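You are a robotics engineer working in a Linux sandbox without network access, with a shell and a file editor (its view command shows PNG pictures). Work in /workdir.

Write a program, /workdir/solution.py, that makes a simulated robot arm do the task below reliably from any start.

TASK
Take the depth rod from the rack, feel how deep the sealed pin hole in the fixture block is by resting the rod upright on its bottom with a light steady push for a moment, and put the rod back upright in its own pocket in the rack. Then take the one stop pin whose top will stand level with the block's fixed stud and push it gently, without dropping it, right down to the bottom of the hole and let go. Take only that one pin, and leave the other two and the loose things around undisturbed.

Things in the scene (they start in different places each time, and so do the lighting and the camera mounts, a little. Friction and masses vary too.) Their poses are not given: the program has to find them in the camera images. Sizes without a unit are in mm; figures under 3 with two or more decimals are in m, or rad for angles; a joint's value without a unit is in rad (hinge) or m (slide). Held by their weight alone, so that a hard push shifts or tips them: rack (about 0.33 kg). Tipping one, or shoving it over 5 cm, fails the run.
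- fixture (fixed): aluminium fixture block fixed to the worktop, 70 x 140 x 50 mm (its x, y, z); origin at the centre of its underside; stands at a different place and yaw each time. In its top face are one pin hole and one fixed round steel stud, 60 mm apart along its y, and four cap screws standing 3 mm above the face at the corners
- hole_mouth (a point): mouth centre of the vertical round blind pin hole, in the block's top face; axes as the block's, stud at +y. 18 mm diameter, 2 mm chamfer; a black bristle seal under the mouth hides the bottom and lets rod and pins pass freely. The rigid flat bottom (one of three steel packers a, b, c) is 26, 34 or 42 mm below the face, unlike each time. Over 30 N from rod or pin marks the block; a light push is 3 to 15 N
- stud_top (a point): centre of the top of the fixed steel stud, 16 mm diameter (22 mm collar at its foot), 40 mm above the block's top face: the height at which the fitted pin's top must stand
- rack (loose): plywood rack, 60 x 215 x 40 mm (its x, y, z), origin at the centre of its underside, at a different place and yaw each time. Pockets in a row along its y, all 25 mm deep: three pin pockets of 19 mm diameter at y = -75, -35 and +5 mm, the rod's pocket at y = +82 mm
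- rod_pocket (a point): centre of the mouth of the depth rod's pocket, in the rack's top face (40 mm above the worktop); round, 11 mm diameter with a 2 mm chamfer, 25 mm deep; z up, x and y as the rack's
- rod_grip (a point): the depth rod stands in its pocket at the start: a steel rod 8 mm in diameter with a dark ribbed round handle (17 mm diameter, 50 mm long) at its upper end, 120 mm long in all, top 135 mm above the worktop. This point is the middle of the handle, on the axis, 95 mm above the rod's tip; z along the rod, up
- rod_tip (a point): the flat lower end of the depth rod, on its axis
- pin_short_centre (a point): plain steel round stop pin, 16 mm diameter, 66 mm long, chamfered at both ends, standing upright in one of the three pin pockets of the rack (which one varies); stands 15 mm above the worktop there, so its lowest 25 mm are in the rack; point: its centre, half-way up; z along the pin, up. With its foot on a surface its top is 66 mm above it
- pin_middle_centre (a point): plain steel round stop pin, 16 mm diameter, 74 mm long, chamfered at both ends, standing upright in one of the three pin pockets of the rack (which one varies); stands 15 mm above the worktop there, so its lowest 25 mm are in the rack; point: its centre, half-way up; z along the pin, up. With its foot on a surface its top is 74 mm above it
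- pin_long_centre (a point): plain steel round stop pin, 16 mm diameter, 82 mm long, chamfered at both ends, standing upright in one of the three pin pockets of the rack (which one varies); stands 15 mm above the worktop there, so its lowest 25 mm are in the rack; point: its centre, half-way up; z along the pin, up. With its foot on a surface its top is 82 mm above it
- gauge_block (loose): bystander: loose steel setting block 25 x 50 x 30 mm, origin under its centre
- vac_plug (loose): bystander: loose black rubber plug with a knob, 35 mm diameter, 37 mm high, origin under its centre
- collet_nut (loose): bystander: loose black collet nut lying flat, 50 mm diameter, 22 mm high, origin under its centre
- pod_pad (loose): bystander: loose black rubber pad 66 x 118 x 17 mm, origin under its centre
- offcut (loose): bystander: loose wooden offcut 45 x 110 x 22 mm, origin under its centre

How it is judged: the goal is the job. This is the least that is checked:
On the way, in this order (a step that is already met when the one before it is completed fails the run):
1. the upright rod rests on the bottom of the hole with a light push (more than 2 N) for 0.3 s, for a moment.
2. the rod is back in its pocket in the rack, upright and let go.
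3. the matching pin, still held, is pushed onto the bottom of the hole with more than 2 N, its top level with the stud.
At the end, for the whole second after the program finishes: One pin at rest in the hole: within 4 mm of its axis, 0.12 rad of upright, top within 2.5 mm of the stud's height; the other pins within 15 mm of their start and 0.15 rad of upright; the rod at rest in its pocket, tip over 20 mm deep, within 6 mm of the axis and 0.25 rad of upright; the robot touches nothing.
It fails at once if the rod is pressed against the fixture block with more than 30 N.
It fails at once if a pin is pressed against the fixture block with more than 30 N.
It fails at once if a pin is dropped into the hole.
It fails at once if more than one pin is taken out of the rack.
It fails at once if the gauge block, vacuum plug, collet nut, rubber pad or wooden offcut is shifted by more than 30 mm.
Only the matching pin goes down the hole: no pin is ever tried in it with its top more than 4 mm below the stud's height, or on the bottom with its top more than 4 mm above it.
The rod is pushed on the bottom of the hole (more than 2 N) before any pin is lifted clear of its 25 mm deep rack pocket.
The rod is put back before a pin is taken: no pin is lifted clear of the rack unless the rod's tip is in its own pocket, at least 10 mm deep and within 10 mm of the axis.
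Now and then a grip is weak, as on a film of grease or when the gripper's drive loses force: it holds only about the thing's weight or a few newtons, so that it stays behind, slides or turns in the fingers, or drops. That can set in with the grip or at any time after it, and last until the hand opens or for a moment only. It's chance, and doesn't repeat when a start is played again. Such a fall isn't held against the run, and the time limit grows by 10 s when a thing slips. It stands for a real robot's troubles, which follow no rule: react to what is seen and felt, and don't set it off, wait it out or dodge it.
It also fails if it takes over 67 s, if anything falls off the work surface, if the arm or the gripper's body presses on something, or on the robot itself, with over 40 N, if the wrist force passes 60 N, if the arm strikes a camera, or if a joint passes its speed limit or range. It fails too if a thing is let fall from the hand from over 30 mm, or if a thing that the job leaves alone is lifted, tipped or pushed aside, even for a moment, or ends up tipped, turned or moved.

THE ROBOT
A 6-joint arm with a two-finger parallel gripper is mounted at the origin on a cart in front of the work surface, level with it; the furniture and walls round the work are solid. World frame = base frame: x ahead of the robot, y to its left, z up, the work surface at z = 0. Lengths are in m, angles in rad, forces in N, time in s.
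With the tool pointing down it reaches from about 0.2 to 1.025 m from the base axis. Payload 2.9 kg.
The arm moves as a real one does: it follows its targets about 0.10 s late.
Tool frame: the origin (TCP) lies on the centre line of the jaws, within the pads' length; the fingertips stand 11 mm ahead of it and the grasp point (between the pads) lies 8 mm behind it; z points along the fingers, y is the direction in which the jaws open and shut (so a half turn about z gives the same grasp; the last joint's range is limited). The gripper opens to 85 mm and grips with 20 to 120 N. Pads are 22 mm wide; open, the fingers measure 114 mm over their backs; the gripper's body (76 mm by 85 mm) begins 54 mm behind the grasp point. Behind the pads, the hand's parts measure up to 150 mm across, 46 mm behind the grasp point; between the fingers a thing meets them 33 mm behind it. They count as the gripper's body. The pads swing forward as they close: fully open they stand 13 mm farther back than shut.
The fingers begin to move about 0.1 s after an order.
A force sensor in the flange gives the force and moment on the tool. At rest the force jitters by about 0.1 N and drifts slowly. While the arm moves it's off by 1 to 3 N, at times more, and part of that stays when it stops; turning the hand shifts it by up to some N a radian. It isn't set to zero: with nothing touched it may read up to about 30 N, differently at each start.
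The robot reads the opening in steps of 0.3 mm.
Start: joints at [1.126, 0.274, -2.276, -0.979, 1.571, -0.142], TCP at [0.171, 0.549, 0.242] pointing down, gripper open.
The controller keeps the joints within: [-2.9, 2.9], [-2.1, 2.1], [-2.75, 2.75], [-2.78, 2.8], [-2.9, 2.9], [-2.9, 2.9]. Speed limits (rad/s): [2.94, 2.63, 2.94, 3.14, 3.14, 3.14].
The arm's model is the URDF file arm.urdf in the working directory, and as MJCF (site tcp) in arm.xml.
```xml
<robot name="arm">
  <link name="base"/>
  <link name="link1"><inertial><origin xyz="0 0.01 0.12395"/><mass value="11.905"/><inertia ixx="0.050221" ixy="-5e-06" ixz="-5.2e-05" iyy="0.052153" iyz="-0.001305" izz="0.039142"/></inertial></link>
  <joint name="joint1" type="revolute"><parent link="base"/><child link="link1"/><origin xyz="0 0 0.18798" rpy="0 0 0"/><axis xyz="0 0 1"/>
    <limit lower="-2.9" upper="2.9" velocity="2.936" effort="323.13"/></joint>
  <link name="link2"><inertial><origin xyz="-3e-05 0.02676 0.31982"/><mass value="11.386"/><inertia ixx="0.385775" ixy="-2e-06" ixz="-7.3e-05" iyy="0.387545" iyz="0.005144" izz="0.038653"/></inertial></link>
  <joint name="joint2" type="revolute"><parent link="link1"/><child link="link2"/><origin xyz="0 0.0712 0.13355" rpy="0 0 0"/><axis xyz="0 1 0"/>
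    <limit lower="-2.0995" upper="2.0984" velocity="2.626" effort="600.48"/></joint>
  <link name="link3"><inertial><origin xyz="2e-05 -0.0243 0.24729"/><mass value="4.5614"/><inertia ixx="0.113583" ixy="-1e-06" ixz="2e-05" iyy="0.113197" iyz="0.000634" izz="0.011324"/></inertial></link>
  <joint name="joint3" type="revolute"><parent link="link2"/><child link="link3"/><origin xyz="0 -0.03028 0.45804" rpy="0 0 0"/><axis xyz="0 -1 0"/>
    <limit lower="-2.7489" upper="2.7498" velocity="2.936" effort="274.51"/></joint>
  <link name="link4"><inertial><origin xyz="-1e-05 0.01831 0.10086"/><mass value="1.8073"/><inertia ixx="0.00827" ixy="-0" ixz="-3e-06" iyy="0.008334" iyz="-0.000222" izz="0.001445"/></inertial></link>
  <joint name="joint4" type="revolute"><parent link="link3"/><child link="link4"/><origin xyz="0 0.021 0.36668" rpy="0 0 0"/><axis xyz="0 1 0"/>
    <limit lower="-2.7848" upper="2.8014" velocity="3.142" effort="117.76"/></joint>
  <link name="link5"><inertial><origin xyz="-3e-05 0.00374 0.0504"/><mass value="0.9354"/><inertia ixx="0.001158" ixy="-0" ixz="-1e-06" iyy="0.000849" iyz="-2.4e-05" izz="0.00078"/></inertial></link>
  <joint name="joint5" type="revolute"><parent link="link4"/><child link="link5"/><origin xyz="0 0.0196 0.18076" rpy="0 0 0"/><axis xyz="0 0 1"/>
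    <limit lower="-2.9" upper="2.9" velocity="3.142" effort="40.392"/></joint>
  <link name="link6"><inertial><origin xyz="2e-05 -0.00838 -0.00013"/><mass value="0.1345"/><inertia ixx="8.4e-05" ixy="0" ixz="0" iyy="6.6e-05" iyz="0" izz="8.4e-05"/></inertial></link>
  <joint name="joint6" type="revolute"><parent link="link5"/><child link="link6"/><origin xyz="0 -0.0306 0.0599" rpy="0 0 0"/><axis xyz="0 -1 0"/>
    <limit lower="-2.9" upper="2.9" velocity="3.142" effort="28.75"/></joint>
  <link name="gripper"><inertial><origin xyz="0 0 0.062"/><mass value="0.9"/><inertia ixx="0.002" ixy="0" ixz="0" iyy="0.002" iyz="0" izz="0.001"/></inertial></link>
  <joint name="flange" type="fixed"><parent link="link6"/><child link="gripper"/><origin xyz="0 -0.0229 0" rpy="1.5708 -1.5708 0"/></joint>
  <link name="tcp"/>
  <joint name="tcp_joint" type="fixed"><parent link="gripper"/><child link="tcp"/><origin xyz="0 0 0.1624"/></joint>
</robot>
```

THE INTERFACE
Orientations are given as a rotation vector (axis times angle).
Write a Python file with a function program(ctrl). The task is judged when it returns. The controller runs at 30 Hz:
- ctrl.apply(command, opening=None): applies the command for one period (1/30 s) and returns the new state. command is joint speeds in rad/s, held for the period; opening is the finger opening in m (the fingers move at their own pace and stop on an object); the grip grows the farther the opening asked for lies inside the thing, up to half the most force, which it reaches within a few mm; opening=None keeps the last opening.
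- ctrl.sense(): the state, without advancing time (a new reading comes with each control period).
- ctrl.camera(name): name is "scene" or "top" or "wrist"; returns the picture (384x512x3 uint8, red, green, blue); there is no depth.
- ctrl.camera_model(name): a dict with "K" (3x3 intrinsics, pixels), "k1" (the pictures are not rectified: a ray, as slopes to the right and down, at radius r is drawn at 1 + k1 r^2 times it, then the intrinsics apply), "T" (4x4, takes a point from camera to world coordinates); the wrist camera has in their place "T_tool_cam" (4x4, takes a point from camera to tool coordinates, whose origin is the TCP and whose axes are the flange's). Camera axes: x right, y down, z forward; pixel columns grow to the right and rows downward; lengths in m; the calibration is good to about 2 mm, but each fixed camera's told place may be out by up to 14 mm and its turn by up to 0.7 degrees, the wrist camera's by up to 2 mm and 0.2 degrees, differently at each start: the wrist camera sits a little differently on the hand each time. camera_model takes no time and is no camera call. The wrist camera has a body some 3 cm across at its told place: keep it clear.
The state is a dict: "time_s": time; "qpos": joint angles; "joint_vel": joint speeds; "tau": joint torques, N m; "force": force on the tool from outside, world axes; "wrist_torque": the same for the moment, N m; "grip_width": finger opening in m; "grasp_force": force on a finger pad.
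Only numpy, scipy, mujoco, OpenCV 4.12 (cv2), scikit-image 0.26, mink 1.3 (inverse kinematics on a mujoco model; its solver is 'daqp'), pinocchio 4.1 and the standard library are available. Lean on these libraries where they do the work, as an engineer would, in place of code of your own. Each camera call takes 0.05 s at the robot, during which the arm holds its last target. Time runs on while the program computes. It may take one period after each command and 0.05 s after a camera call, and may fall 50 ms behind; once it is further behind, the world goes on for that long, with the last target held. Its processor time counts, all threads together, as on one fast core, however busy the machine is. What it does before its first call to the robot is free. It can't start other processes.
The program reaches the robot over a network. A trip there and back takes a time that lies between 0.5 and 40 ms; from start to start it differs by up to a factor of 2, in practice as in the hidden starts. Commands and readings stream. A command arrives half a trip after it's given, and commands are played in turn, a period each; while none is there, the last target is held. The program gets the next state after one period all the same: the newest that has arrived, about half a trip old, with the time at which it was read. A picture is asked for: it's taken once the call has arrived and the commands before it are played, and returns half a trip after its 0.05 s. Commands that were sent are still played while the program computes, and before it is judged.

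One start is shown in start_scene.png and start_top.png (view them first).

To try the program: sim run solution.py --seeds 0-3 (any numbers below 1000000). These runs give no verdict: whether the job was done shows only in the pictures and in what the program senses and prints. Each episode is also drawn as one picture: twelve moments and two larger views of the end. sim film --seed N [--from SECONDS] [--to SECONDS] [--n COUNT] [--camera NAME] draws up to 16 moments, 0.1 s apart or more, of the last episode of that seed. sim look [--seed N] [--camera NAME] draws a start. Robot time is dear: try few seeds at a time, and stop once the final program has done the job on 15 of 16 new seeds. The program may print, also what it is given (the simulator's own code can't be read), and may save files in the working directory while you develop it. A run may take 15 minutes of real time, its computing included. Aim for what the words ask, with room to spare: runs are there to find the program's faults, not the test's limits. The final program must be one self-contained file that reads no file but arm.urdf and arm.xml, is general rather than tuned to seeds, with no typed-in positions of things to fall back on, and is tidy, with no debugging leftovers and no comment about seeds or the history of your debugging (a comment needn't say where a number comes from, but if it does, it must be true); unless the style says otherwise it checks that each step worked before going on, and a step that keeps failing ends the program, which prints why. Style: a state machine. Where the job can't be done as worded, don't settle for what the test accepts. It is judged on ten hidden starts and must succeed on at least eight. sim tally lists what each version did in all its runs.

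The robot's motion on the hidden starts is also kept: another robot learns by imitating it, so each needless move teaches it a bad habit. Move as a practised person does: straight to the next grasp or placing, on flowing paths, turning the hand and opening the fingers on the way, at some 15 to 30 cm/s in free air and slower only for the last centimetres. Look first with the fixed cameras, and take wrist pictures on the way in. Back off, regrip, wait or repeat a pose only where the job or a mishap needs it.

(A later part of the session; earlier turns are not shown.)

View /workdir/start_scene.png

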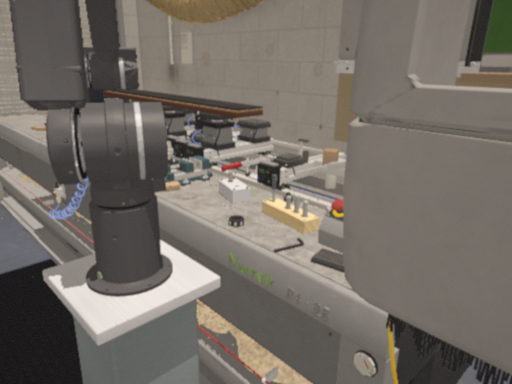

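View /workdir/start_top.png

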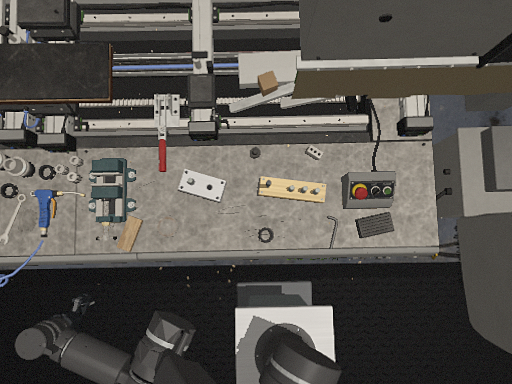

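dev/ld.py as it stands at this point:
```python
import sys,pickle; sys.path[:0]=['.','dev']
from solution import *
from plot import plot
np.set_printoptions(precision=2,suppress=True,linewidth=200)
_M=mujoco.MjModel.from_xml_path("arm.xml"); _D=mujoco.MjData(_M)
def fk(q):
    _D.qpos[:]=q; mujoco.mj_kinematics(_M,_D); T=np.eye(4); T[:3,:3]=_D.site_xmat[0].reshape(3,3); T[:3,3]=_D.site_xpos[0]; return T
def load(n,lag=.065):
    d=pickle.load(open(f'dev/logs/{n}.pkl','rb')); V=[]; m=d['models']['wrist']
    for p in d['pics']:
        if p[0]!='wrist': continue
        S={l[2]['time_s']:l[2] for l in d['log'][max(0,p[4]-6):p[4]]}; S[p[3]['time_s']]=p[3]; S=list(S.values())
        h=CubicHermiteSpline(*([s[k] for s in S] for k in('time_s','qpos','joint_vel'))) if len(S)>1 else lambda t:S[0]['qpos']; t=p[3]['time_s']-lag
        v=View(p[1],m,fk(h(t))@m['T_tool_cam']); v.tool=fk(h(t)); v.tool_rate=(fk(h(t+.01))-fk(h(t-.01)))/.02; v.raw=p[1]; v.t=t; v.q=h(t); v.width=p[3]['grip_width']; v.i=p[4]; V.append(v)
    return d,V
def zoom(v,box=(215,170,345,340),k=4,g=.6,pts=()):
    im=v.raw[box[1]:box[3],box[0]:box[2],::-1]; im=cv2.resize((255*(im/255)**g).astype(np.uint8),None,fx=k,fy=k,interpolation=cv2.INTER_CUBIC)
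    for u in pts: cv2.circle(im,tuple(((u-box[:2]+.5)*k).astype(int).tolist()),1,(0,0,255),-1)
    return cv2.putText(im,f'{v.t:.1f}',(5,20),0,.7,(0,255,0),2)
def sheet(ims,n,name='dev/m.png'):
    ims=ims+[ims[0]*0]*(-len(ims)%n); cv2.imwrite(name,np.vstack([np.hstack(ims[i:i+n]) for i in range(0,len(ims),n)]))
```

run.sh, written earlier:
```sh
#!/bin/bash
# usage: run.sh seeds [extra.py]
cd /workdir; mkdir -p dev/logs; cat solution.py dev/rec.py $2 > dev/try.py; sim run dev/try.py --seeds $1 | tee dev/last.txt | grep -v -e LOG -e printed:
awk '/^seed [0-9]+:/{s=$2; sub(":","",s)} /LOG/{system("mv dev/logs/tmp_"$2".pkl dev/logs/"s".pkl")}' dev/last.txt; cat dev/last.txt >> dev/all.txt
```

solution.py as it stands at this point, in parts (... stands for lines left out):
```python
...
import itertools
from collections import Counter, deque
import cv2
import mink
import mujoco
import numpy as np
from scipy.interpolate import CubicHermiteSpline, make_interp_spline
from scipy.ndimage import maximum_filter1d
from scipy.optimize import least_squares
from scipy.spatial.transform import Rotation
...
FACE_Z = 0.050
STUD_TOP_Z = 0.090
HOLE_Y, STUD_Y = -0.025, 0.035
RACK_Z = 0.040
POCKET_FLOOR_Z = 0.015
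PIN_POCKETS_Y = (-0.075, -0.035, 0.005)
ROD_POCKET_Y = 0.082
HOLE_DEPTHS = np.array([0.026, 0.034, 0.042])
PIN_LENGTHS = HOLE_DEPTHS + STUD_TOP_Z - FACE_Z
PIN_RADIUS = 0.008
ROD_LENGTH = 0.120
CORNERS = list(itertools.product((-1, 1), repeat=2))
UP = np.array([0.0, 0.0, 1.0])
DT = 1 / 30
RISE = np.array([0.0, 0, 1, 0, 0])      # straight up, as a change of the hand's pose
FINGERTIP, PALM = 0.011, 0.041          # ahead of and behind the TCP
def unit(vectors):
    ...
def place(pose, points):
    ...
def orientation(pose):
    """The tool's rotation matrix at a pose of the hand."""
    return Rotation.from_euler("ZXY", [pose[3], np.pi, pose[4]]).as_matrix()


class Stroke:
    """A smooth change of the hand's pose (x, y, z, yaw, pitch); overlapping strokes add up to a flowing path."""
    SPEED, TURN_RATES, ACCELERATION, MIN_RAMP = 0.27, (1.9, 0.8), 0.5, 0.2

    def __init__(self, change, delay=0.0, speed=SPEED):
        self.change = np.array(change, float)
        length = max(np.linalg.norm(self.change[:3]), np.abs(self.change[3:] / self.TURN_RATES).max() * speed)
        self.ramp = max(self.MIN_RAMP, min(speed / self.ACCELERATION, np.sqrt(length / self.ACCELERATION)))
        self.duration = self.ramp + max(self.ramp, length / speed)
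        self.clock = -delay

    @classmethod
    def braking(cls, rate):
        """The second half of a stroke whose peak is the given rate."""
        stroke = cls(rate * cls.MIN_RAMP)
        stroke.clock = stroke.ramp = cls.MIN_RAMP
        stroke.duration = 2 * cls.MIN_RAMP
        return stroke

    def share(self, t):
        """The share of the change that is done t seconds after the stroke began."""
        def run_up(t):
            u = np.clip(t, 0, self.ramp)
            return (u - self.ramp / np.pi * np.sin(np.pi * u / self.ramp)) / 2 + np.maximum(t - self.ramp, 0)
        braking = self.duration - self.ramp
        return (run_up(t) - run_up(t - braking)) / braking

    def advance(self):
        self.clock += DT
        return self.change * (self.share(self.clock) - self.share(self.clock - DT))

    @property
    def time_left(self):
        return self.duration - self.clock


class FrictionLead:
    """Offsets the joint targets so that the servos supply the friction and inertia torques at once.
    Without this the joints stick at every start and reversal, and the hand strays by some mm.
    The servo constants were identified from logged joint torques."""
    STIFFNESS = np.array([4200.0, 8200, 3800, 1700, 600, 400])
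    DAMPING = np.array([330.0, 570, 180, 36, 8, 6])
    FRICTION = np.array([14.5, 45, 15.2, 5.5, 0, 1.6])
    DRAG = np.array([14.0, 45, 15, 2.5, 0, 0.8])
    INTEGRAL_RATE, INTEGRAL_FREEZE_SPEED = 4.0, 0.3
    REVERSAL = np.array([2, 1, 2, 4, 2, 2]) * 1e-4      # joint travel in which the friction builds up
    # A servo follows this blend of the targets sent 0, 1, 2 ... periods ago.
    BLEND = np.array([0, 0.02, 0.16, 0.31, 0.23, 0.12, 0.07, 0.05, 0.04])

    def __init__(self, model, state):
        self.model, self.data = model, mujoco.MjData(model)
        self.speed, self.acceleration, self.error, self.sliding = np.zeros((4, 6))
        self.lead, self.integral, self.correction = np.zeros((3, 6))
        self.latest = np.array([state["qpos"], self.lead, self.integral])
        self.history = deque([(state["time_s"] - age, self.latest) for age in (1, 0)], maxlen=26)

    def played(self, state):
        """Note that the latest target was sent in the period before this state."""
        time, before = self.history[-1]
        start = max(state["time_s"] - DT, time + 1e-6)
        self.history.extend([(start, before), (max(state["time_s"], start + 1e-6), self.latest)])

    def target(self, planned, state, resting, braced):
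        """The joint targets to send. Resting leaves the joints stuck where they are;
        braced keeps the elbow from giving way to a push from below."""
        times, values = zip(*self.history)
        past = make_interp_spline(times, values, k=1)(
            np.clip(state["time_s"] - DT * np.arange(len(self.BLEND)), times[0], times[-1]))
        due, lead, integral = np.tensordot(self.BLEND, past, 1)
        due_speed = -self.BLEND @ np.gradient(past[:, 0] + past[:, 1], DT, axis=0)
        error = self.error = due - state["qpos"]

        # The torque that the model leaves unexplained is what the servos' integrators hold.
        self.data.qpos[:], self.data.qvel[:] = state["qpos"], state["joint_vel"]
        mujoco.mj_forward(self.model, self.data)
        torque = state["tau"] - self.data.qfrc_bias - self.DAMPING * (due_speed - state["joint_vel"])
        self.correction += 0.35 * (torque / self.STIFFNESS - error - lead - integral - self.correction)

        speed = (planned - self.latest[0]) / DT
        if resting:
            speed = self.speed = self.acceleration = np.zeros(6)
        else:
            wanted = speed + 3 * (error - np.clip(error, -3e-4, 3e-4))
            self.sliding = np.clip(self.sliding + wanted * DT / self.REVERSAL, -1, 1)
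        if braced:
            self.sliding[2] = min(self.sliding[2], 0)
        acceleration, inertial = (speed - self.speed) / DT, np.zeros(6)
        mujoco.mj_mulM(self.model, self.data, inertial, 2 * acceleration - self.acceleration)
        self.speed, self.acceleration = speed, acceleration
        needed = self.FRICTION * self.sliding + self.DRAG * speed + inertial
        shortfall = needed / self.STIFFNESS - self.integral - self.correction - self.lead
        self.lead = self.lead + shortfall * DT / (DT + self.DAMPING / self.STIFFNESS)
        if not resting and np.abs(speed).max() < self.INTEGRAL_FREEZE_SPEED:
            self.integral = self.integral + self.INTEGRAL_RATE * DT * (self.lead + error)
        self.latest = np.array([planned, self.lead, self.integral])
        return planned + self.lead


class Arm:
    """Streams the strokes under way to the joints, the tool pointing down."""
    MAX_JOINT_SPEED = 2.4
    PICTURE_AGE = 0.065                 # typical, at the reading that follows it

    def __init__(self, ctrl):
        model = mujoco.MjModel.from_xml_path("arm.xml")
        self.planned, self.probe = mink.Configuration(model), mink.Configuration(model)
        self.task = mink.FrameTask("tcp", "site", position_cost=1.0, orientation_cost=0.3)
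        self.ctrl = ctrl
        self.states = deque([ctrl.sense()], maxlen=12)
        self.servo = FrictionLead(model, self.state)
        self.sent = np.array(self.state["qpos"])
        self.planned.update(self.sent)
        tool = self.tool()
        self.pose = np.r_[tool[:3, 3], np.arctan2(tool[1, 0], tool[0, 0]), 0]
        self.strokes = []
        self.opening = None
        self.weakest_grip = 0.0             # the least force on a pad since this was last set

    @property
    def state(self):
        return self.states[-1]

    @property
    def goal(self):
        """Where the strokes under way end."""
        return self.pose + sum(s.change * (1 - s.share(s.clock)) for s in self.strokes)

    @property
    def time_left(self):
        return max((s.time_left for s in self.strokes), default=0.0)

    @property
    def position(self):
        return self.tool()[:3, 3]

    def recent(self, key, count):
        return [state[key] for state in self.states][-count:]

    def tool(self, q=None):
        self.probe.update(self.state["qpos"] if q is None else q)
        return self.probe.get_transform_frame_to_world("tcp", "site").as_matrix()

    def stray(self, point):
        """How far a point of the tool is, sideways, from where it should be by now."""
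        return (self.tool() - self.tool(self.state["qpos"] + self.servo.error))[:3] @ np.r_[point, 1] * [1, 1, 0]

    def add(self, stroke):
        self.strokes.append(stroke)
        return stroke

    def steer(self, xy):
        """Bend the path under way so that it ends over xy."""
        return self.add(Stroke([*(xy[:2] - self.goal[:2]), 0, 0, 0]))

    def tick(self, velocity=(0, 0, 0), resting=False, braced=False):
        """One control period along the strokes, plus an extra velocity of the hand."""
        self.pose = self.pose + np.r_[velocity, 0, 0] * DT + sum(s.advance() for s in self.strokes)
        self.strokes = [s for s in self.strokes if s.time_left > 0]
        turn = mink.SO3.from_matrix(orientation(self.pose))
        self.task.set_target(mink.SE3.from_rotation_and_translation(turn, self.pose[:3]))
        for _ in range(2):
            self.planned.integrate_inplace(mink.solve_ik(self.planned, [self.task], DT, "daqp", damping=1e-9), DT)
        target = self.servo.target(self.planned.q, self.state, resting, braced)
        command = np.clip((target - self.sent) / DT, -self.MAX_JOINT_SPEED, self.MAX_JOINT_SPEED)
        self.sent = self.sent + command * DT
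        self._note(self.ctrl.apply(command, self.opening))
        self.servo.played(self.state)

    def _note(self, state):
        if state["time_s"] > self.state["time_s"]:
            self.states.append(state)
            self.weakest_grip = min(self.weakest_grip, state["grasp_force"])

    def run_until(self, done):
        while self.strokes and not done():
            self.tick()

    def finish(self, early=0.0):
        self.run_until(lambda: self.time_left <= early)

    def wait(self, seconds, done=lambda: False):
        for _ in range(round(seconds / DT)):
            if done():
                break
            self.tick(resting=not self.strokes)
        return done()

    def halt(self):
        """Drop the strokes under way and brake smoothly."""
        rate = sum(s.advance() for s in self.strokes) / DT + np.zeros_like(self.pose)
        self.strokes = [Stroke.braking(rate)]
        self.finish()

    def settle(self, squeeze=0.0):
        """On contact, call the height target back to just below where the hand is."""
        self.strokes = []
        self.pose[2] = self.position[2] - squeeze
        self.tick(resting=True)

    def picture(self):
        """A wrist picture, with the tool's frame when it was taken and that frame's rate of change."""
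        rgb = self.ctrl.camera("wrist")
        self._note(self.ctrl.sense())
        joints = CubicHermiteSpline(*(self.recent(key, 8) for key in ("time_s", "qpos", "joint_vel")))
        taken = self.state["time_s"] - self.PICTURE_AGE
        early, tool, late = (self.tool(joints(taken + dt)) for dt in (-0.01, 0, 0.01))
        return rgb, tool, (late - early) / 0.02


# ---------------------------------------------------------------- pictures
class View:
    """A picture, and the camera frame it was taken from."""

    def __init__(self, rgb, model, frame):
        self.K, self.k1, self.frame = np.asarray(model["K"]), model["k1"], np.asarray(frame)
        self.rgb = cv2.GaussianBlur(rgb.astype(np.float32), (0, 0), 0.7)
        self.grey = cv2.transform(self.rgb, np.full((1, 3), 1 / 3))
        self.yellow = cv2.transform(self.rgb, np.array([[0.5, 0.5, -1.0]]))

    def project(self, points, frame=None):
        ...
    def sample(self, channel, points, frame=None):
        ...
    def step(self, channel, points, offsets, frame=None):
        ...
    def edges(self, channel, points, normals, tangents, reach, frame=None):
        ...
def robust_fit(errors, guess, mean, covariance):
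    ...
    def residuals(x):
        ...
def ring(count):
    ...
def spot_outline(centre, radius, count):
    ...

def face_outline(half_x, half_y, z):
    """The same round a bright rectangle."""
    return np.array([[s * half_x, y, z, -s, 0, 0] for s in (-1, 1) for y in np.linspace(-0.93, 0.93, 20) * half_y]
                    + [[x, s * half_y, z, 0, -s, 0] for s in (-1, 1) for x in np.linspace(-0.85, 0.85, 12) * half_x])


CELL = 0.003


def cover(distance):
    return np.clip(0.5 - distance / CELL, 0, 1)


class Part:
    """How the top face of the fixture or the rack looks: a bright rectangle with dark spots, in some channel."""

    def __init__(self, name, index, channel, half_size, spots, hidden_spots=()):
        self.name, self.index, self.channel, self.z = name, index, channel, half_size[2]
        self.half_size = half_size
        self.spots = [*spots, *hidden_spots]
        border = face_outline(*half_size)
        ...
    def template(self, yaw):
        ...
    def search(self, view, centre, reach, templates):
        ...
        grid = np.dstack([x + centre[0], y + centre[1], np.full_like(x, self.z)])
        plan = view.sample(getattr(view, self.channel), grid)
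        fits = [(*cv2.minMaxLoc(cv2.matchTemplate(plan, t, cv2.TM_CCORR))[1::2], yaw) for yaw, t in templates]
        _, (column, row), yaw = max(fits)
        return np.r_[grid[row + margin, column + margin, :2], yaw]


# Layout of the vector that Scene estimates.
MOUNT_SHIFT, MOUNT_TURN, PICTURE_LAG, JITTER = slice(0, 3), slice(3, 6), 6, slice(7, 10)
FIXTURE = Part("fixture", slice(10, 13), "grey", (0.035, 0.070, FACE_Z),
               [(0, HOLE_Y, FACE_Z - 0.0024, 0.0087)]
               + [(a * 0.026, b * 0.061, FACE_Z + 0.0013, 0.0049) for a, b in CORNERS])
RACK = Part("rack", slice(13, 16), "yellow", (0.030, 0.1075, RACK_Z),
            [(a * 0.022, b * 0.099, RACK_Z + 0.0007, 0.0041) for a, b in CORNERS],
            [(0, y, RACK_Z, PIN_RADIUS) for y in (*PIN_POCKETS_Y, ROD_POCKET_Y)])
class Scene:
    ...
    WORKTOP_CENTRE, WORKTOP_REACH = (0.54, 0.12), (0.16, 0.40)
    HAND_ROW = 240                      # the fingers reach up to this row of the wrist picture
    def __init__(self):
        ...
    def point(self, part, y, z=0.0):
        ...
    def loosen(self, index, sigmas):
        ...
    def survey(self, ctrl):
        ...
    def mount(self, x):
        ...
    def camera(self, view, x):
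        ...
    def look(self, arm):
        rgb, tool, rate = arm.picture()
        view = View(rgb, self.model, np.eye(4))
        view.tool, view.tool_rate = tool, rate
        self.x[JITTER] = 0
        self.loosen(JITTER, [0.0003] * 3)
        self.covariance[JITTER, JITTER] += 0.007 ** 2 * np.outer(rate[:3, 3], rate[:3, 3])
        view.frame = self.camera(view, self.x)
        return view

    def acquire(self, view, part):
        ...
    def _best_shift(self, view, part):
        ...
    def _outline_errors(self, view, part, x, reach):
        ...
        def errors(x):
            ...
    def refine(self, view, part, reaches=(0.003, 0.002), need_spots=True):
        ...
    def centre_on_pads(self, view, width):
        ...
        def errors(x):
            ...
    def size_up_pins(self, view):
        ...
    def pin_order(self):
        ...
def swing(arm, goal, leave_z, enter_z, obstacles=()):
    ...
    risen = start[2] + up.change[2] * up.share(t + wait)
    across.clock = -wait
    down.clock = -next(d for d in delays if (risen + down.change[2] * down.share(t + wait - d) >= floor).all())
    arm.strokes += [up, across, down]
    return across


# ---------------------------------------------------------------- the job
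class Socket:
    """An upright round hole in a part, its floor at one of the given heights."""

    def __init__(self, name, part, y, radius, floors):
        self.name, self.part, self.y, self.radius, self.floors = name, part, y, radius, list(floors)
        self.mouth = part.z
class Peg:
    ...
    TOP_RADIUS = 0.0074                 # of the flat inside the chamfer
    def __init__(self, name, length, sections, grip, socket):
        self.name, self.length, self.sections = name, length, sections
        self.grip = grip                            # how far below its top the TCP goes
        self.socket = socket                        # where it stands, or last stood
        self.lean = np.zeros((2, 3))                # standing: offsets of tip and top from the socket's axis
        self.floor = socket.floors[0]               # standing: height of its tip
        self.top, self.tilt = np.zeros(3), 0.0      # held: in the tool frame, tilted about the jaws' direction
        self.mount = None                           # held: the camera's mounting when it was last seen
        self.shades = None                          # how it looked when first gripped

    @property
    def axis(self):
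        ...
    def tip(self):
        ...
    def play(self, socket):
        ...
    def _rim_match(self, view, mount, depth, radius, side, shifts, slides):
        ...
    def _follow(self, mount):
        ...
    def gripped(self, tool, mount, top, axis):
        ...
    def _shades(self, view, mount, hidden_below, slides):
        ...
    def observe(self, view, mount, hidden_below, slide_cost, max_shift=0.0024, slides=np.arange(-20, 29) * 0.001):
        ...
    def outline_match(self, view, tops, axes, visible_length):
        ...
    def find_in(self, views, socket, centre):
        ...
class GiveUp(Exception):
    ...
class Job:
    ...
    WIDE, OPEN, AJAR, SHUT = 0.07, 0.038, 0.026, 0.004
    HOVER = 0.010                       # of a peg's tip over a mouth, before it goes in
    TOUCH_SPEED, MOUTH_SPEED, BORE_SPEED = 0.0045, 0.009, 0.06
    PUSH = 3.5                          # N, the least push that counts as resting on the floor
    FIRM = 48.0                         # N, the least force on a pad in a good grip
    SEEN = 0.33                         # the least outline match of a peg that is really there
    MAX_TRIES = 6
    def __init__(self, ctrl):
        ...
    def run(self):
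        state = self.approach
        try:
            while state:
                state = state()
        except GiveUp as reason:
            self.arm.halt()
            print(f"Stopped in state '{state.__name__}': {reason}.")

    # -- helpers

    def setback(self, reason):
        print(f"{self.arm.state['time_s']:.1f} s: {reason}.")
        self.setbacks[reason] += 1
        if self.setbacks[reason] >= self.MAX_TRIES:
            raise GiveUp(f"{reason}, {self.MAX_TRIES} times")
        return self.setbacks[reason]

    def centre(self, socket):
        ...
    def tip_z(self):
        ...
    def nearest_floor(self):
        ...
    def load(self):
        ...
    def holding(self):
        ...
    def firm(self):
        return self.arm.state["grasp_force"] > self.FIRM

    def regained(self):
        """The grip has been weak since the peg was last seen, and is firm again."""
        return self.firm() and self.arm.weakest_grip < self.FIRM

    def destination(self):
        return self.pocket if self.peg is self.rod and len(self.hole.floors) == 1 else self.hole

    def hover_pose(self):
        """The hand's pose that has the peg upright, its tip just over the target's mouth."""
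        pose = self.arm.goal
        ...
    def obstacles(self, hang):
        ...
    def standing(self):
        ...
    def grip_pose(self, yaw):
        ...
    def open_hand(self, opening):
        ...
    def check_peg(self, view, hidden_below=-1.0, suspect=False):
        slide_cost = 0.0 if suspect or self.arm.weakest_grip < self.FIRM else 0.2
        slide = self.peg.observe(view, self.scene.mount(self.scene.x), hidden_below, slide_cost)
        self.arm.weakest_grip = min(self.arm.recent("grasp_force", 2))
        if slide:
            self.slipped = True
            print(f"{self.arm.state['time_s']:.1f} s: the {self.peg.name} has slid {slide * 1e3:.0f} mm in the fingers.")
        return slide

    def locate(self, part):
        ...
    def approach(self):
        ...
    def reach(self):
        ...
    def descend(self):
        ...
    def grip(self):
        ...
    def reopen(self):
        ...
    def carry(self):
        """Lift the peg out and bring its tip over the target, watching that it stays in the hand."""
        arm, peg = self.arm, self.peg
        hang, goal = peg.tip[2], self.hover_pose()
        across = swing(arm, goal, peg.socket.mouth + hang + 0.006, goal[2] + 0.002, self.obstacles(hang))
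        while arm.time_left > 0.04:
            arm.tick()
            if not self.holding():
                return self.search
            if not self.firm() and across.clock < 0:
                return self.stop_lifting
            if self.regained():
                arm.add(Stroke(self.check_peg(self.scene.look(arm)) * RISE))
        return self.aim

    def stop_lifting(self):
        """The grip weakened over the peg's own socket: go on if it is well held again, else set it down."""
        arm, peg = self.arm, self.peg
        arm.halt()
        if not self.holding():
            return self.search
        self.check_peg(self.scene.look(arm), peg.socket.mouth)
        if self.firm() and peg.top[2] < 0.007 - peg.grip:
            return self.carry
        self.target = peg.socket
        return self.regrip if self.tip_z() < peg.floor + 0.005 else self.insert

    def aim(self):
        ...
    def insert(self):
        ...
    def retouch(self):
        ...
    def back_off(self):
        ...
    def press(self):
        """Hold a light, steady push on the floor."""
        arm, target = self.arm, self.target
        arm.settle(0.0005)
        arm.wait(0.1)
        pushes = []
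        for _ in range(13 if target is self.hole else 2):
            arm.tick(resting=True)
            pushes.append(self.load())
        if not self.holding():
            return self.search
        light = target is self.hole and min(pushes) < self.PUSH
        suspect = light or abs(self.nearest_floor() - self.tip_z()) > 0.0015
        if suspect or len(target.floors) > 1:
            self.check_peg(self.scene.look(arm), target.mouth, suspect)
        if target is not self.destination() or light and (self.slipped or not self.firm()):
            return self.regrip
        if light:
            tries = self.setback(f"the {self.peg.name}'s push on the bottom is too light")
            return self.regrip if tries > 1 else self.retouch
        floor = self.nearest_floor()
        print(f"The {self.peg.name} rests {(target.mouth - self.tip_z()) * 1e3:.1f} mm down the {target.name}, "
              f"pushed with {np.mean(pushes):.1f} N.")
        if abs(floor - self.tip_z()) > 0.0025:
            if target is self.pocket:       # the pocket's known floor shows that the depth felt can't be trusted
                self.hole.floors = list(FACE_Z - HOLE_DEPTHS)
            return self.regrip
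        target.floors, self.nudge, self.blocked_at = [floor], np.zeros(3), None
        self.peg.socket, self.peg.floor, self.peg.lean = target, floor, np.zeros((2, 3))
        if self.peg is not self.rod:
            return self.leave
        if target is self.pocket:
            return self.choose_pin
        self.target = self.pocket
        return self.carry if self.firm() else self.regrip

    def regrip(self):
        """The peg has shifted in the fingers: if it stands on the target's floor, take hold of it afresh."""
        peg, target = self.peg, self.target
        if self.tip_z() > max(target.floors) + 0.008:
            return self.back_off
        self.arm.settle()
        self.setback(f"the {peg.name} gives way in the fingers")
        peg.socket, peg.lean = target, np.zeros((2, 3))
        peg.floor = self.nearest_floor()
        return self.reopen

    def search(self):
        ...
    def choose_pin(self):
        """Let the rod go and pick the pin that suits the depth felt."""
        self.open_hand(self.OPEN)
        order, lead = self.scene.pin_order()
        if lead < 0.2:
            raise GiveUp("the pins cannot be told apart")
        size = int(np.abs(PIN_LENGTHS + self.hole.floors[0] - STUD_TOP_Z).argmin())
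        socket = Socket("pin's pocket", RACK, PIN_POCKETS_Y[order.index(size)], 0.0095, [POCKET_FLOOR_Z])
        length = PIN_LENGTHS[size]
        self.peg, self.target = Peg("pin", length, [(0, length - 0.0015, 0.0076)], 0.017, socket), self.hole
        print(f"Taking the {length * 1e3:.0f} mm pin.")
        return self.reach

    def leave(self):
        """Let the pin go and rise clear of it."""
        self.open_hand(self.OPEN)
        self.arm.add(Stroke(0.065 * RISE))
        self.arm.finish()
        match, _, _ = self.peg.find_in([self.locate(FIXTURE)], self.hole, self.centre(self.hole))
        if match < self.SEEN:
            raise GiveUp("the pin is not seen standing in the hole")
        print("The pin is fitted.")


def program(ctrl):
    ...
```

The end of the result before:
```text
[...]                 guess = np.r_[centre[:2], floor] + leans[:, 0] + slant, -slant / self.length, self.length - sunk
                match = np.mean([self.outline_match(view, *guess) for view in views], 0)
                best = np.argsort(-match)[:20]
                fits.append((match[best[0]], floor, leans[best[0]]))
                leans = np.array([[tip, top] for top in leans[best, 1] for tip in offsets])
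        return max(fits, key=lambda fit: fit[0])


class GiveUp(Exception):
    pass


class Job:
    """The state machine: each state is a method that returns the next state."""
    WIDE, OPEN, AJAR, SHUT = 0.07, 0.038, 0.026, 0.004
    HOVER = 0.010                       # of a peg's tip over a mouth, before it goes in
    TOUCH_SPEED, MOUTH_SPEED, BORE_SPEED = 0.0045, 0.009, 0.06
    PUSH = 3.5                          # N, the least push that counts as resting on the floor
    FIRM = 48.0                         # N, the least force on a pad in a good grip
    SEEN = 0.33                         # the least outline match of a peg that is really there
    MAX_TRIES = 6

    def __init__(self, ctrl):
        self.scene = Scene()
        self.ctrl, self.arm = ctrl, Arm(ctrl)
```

```bash
cd /workdir; python - <<'E'
exec(open('dev/ed.py').read())
rep("if suspect or len(target.floors) > 1:","if suspect or target is self.hole:"); rep("range(13 if target","range(11 if target")
rep("        while arm.time_left > 0.04:","        was_firm = self.firm()\n        while arm.time_left > 0.04:")
rep("if not self.firm() and across.clock < 0:","if was_firm and not self.firm() and across.clock < 0:")
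rep("        if self.firm() and peg.top[2] < 0.007 - peg.grip:","        if self.fit_to_carry():")
rep("return self.carry if self.firm() else self.regrip","return self.carry if self.fit_to_carry() else self.regrip")
rep("    def destination(self)",'''    def fit_to_carry(self):
        """The peg is well within the pads and held firmly or, where fresh grips were no firmer, at least steadily."""
        steady = self.peg.regrips >= 2 and not self.slipped
        return self.peg.top[2] < 0.007 - self.peg.grip and (self.firm() or steady)

    def destination(self)''')
rep("        peg.floor = self.nearest_floor()\n","        peg.floor = self.nearest_floor()\n        peg.regrips += 1\n")
rep("when first gripped\n","when first gripped\n        self.regrips = 0\n")
rep('''    """A picture, and the camera frame it was taken from."""

    def __init__(self, rgb, model, frame):
''','''    """A picture with the camera's frame and, for a wrist picture, the tool's frame and its rate of change."""

    def __init__(self, rgb, model, frame, tool=None, tool_rate=None):
        self.tool, self.tool_rate = tool, tool_rate
''')
rep("np.eye(4))\n        view.tool, view.tool_rate = tool, rate\n","np.eye(4), tool, rate)\n")
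rep("CELL = 0.003\n","CELL = 0.003                            # of the plan views in which parts are searched for\n")
rep("def cover(distance):\n",'def cover(distance):\n    """How much of a cell a shape covers, from the distance by which the cell lies outside it."""\n')
rep('with dark spots, in some channel."""','with dark spots, in some channel.\n    Spots are (x, y, z, radius); hidden ones have things standing on them and serve only the rough search."""')
rep("# Layout of the vector that Scene estimates.","# Layout of the vector that Scene estimates. The jitter is the camera's position error in the latest picture.")
rep('''            print(f"{self.arm.state['time_s']:.1f} s: the {self.peg.name} has slid {slide * 1e3:.0f} mm in the fingers.")''','''            self.say(f"the {self.peg.name} has slid {slide * 1e3:.0f} mm in the fingers")''')
rep('''    def setback(self, reason):
        print(f"{self.arm.state['time_s']:.1f} s: {reason}.")
''','''    def say(self, news):
        print(f"{self.arm.state['time_s']:.1f} s: {news}.")

    def setback(self, reason):
        """Count a failed step, and give up when it keeps failing."""
        self.say(reason)
''')
rep('''print(f"The {self.peg.name} rests {(target.mouth - self.tip_z()) * 1e3:.1f} mm down the {target.name}, "
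              f"pushed with {np.mean(pushes):.1f} N.")''','''self.say(f"the {self.peg.name} rests {(target.mouth - self.tip_z()) * 1e3:.1f} mm down the {target.name}, "
                 f"pushed with {np.mean(pushes):.1f} N")''')
rep('print(f"Taking the {length * 1e3:.0f} mm pin.")','self.say(f"taking the {length * 1e3:.0f} mm pin")'); rep('print("The pin is fitted.")','self.say("the pin is fitted")')
rep('''print(f"Stopped in state '{state.__name__}': {reason}.")''','''self.say(f"stopped in state '{state.__name__}': {reason}")''')
i=s.index("def swing"); j=s.index("# ---------------------------------------------------------------- the job"); sw=s[i:j]; s=s[:i]+s[j:]
rep("# ---------------------------------------------------------------- pictures",sw+"# ---------------------------------------------------------------- pictures")
save()
E
for s in $(seq 200 247); do sim look --seed $s --camera top; done | sed 's/picture: //' > dev/looks.txt
python - <<'E'
import sys; sys.path.insert(0,'dev')
from ld import *
d=load(6)[0]; ims=[]; X=[]
for f in open('dev/looks.txt').read().split():
    im=cv2.imread(f); S=Scene()
    class C:
        camera_model=lambda k:d['models'][k]; camera=lambda k:im[...,::-1]
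    S.survey(C); m=d['models']['top']; v=View(im,m,m['T']); X.append(S.x[10:])
    for p in(FIXTURE,RACK):
        for u in v.project(place(S.x[p.index],p.outline[:64:2,:3])): im[round(u[1]),round(u[0])]=(0,0,255)
    ims.append(im[140:240,135:365])
sheet(ims,6); print(np.min(X,0),np.max(X,0))
E
dev/run.sh 100-115 | grep -v -e drawn | sed 's/peaks (.*limit)://' | tr -s ' ' | tr '\n' ' ' | sed 's/seed /\nseed /g'
```

View /workdir/dev/m.png

```text
[ 0.45  0.2  -0.35  0.47 -0.08 -0.17] [0.56 0.3  0.44 0.56 0.   0.26]

seed 100: ran (24.66 s, 0.1 s of it while the program computed)  {'wrist_N': 11.09, 'joint_speed': 0.65}  4.7 s: the rod has slid 12 mm in the fingers.  4.7 s: the rod gives way in the fingers.  9.9 s: the rod rests 25.9 mm down the hole, pushed with 9.4 N.  14.3 s: the rod rests 25.1 mm down the rod's pocket, pushed with 8.4 N.  14.5 s: taking the 66 mm pin.  order (1, 2, 0) 1.4  22.3 s: the pin rests 25.9 mm down the hole, pushed with 10.9 N.  find_in 0.51 0.024000000000000004 [ 0.8 1.5 -0.1 -0.1]  23.3 s: the pin is fitted. 
seed 101: ran (22.73 s, 0.06 s of it while the program computed)  {'wrist_N': 10.29, 'joint_speed': 0.72}  8.1 s: the rod rests 25.7 mm down the hole, pushed with 8.8 N.  12.3 s: the rod rests 25.1 mm down the rod's pocket, pushed with 9.6 N.  12.5 s: taking the 66 mm pin.  order (0, 2, 1) 1.51  20.3 s: the pin rests 25.7 mm down the hole, pushed with 9.9 N.  find_in 0.58 0.024000000000000004 [ 0.8 -1.5 -1.6 7.4]  21.4 s: the pin is fitted. 
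seed 102: ran (24.26 s, 0.05 s of it while the program computed)  {'wrist_N': 12.12, 'joint_speed': 0.68}  8.5 s: the rod rests 26.0 mm down the hole, pushed with 10.4 N.  13.0 s: the rod rests 25.1 mm down the rod's pocket, pushed with 9.6 N.  13.2 s: taking the 66 mm pin.  order (2, 0, 1) 1.75  17.7 s: the pin has slid 3 mm in the fingers.  21.8 s: the pin rests 26.1 mm down the hole, pushed with 12.7 N.  find_in 0.48 0.024000000000000004 [-1.7 0. -0.1 -0.1]  22.9 s: the pin is fitted. 
seed 103: ran (25.17 s, 0.06 s of it while the program computed)  {'wrist_N': 10.83, 'joint_speed': 0.65}  10.2 s: the rod rests 34.0 mm down the hole, pushed with 10.5 N.  14.7 s: the rod rests 25.1 mm down the rod's pocket, pushed with 9.5 N.  14.9 s: taking the 74 mm pin.  order (0, 2, 1) 1.36  22.8 s: the pin rests 34.1 mm down the hole, pushed with 11.9 N.  find_in 0.6 0.016 [-0.9 -1.5 -0.2 -0.2]  23.8 s: the pin is fitted. 
seed 104: ran (26.84 s)  {'wrist_N': 12.19, 'joint_speed': 0.66}  11.8 s: the rod rests 41.8 mm down the hole, pushed with 8.5 N.  16.3 s: the rod rests 25.1 mm down the rod's pocket, pushed with 9.7 N.  16.5 s: taking the 82 mm pin.  order (1, 0, 2) 1.96  24.4 s: the pin rests 41.8 mm down the hole, pushed with 13.3 N.  find_in 0.69 0.008 [-0. -1.7 -0.8 0.7]  25.4 s: the pin is fitted. 
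seed 105: ran (27.47 s)  {'wrist_N': 12.01, 'joint_speed': 0.66}  12.0 s: the rod rests 41.8 mm down the hole, pushed with 9.8 N.  16.7 s: the rod rests 25.1 mm down the rod's pocket, pushed with 10.1 N.  16.9 s: taking the 82 mm pin.  order (0, 1, 2) 1.35  25.1 s: the pin rests 41.8 mm down the hole, pushed with 12.0 N.  find_in 0.57 0.008 [ 0.8 -1.5 -0.8 -0.8]  26.1 s: the pin is fitted. 
seed 106: ran (27.21 s, 0.06 s of it while the program computed)  {'wrist_N': 11.67, 'joint_speed': 0.65}  12.1 s: the rod rests 42.0 mm down the hole, pushed with 9.5 N.  16.6 s: the rod rests 25.1 mm down the rod's pocket, pushed with 9.5 N.  16.8 s: taking the 82 mm pin.  order (1, 0, 2) 1.39  24.8 s: the pin has slid -1 mm in the fingers.  24.8 s: the pin rests 40.9 mm down the hole, pushed with 11.7 N.  find_in 0.45 0.008 [-0.9 -1.5 -0.8 -0.8]  25.8 s: the pin is fitted. 
seed 107: ran (23.44 s, 0.05 s of it while the program computed)  {'wrist_N': 10.46, 'joint_speed': 0.68}  8.4 s: the rod rests 25.7 mm down the hole, pushed with 9.6 N.  13.0 s: the rod rests 25.1 mm down the rod's pocket, pushed with 10.3 N.  13.2 s: taking the 66 mm pin.  order (1, 0, 2) 1.5  21.0 s: the pin rests 25.8 mm down the hole, pushed with 11.2 N.  find_in 0.62 0.024000000000000004 [-0. -1.7 -1.6 -0.1]  22.1 s: the pin is fitted. 
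seed 108: ran (27.52 s, 0.05 s of it while the program computed)  {'wrist_N': 11.85, 'joint_speed': 0.69}  12.0 s: the rod rests 41.7 mm down the hole, pushed with 9.0 N.  16.7 s: the rod rests 25.1 mm down the rod's pocket, pushed with 11.3 N.  16.9 s: taking the 82 mm pin.  order (1, 2, 0) 1.46  25.1 s: the pin rests 41.8 mm down the hole, pushed with 12.3 N.  find_in 0.63 0.008 [ 1.7 0. -2.3 0.7]  26.1 s: the pin is fitted. 
seed 109: ran (27.88 s, 0.06 s of it while the program computed)  {'wrist_N': 12.44, 'joint_speed': 0.66}  12.3 s: the rod rests 41.9 mm down the hole, pushed with 10.9 N.  17.0 s: the rod rests 25.1 mm down the rod's pocket, pushed with 11.6 N.  17.2 s: taking the 82 mm pin.  order (1, 0, 2) 1.69  25.4 s: the pin rests 41.9 mm down the hole, pushed with 11.9 N.  find_in 0.6 0.008 [ 1.5 -0.9 -0.8 -0.8]  26.5 s: the pin is fitted. 
seed 110: ran (26.73 s, 0.05 s of it while the program computed)  {'wrist_N': 10.95, 'joint_speed': 0.72}  11.6 s: the rod rests 41.7 mm down the hole, pushed with 9.3 N.  16.1 s: the rod rests 25.1 mm down the rod's pocket, pushed with 10.3 N.  16.3 s: taking the 82 mm pin.  order (2, 0, 1) 1.49  24.3 s: the pin rests 41.7 mm down the hole, pushed with 11.4 N.  find_in 0.46 0.008 [-1.5 -0.8 0.7 0.7]  25.4 s: the pin is fitted. 
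seed 111: ran (23.43 s, 0.05 s of it while the program computed)  {'wrist_N': 12.71, 'joint_speed': 0.68}  8.5 s: the rod rests 26.0 mm down the hole, pushed with 10.9 N.  12.9 s: the rod rests 25.1 mm down the rod's pocket, pushed with 10.9 N.  13.1 s: taking the 66 mm pin.  order (1, 0, 2) 1.8  21.0 s: the pin rests 26.2 mm down the hole, pushed with 13.3 N.  find_in 0.47 0.024000000000000004 [ 0. 0. -0.1 -0.1]  22.0 s: the pin is fitted. 
seed 112: ran (32.05 s)  {'wrist_N': 13.59, 'joint_speed': 0.66}  4.5 s: the rod gives way in the fingers.  9.8 s: the rod has slid 3 mm in the fingers.  9.8 s: the rod rests 28.8 mm down the hole, pushed with 9.4 N.  9.8 s: the rod gives way in the fingers.  13.0 s: the rod rests 26.0 mm down the hole, pushed with 10.5 N.  14.8 s: the rod has slid 4 mm in the fingers.  18.8 s: the rod gives way in the fingers.  21.5 s: the rod rests 25.0 mm down the rod's pocket, pushed with 10.2 N.  21.7 s: taking the 66 mm pin.  order (2, 1, 0) 1.31  29.6 s: the pin rests 25.8 mm down the hole, pushed with 13.2 N.  find_in 0.56 0.024000000000000004 [-0.9 -1.5 -0.1 -0.1]  30.6 s: the pin is fitted. 
seed 113: ran (26.57 s)  {'wrist_N': 12.04, 'joint_speed': 0.69}  11.7 s: the rod rests 42.1 mm down the hole, pushed with 11.5 N.  16.1 s: the rod rests 25.1 mm down the rod's pocket, pushed with 9.7 N.  16.2 s: taking the 82 mm pin.  order (0, 2, 1) 1.26  24.2 s: the pin rests 42.1 mm down the hole, pushed with 12.6 N.  find_in 0.59 0.008 [-1.5 -0.8 -0.8 -0.8]  25.2 s: the pin is fitted. 
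seed 114: ran (26.5 s, 0.05 s of it while the program computed)  {'wrist_N': 12.66, 'joint_speed': 0.69}  4.6 s: the rod has slid 2 mm in the fingers.  11.0 s: the rod rests 33.7 mm down the hole, pushed with 10.2 N.  16.0 s: the rod rests 25.0 mm down the rod's pocket, pushed with 10.7 N.  16.2 s: taking the 74 mm pin.  order (2, 1, 0) 1.44  24.1 s: the pin rests 33.9 mm down the hole, pushed with 12.9 N.  find_in 0.53 0.016 [-0. -1.7 -0.2 -0.2]  25.1 s: the pin is fitted. 
seed 115: ran (27.55 s)  {'wrist_N': 11.29, 'joint_speed': 0.72}  11.9 s: the rod rests 41.7 mm down the hole, pushed with 9.0 N.  16.6 s: the rod rests 25.1 mm down the rod's pocket, pushed with 11.2 N.  16.8 s: taking the 82 mm pin.  order (2, 0, 1) 1.16  25.1 s: the pin rests 41.8 mm down the hole, pushed with 11.6 N.  find_in 0.64 0.008 [-0.9 -1.5 -0.8 -0.8]  26.1 s: the pin is fitted. 16 run
```

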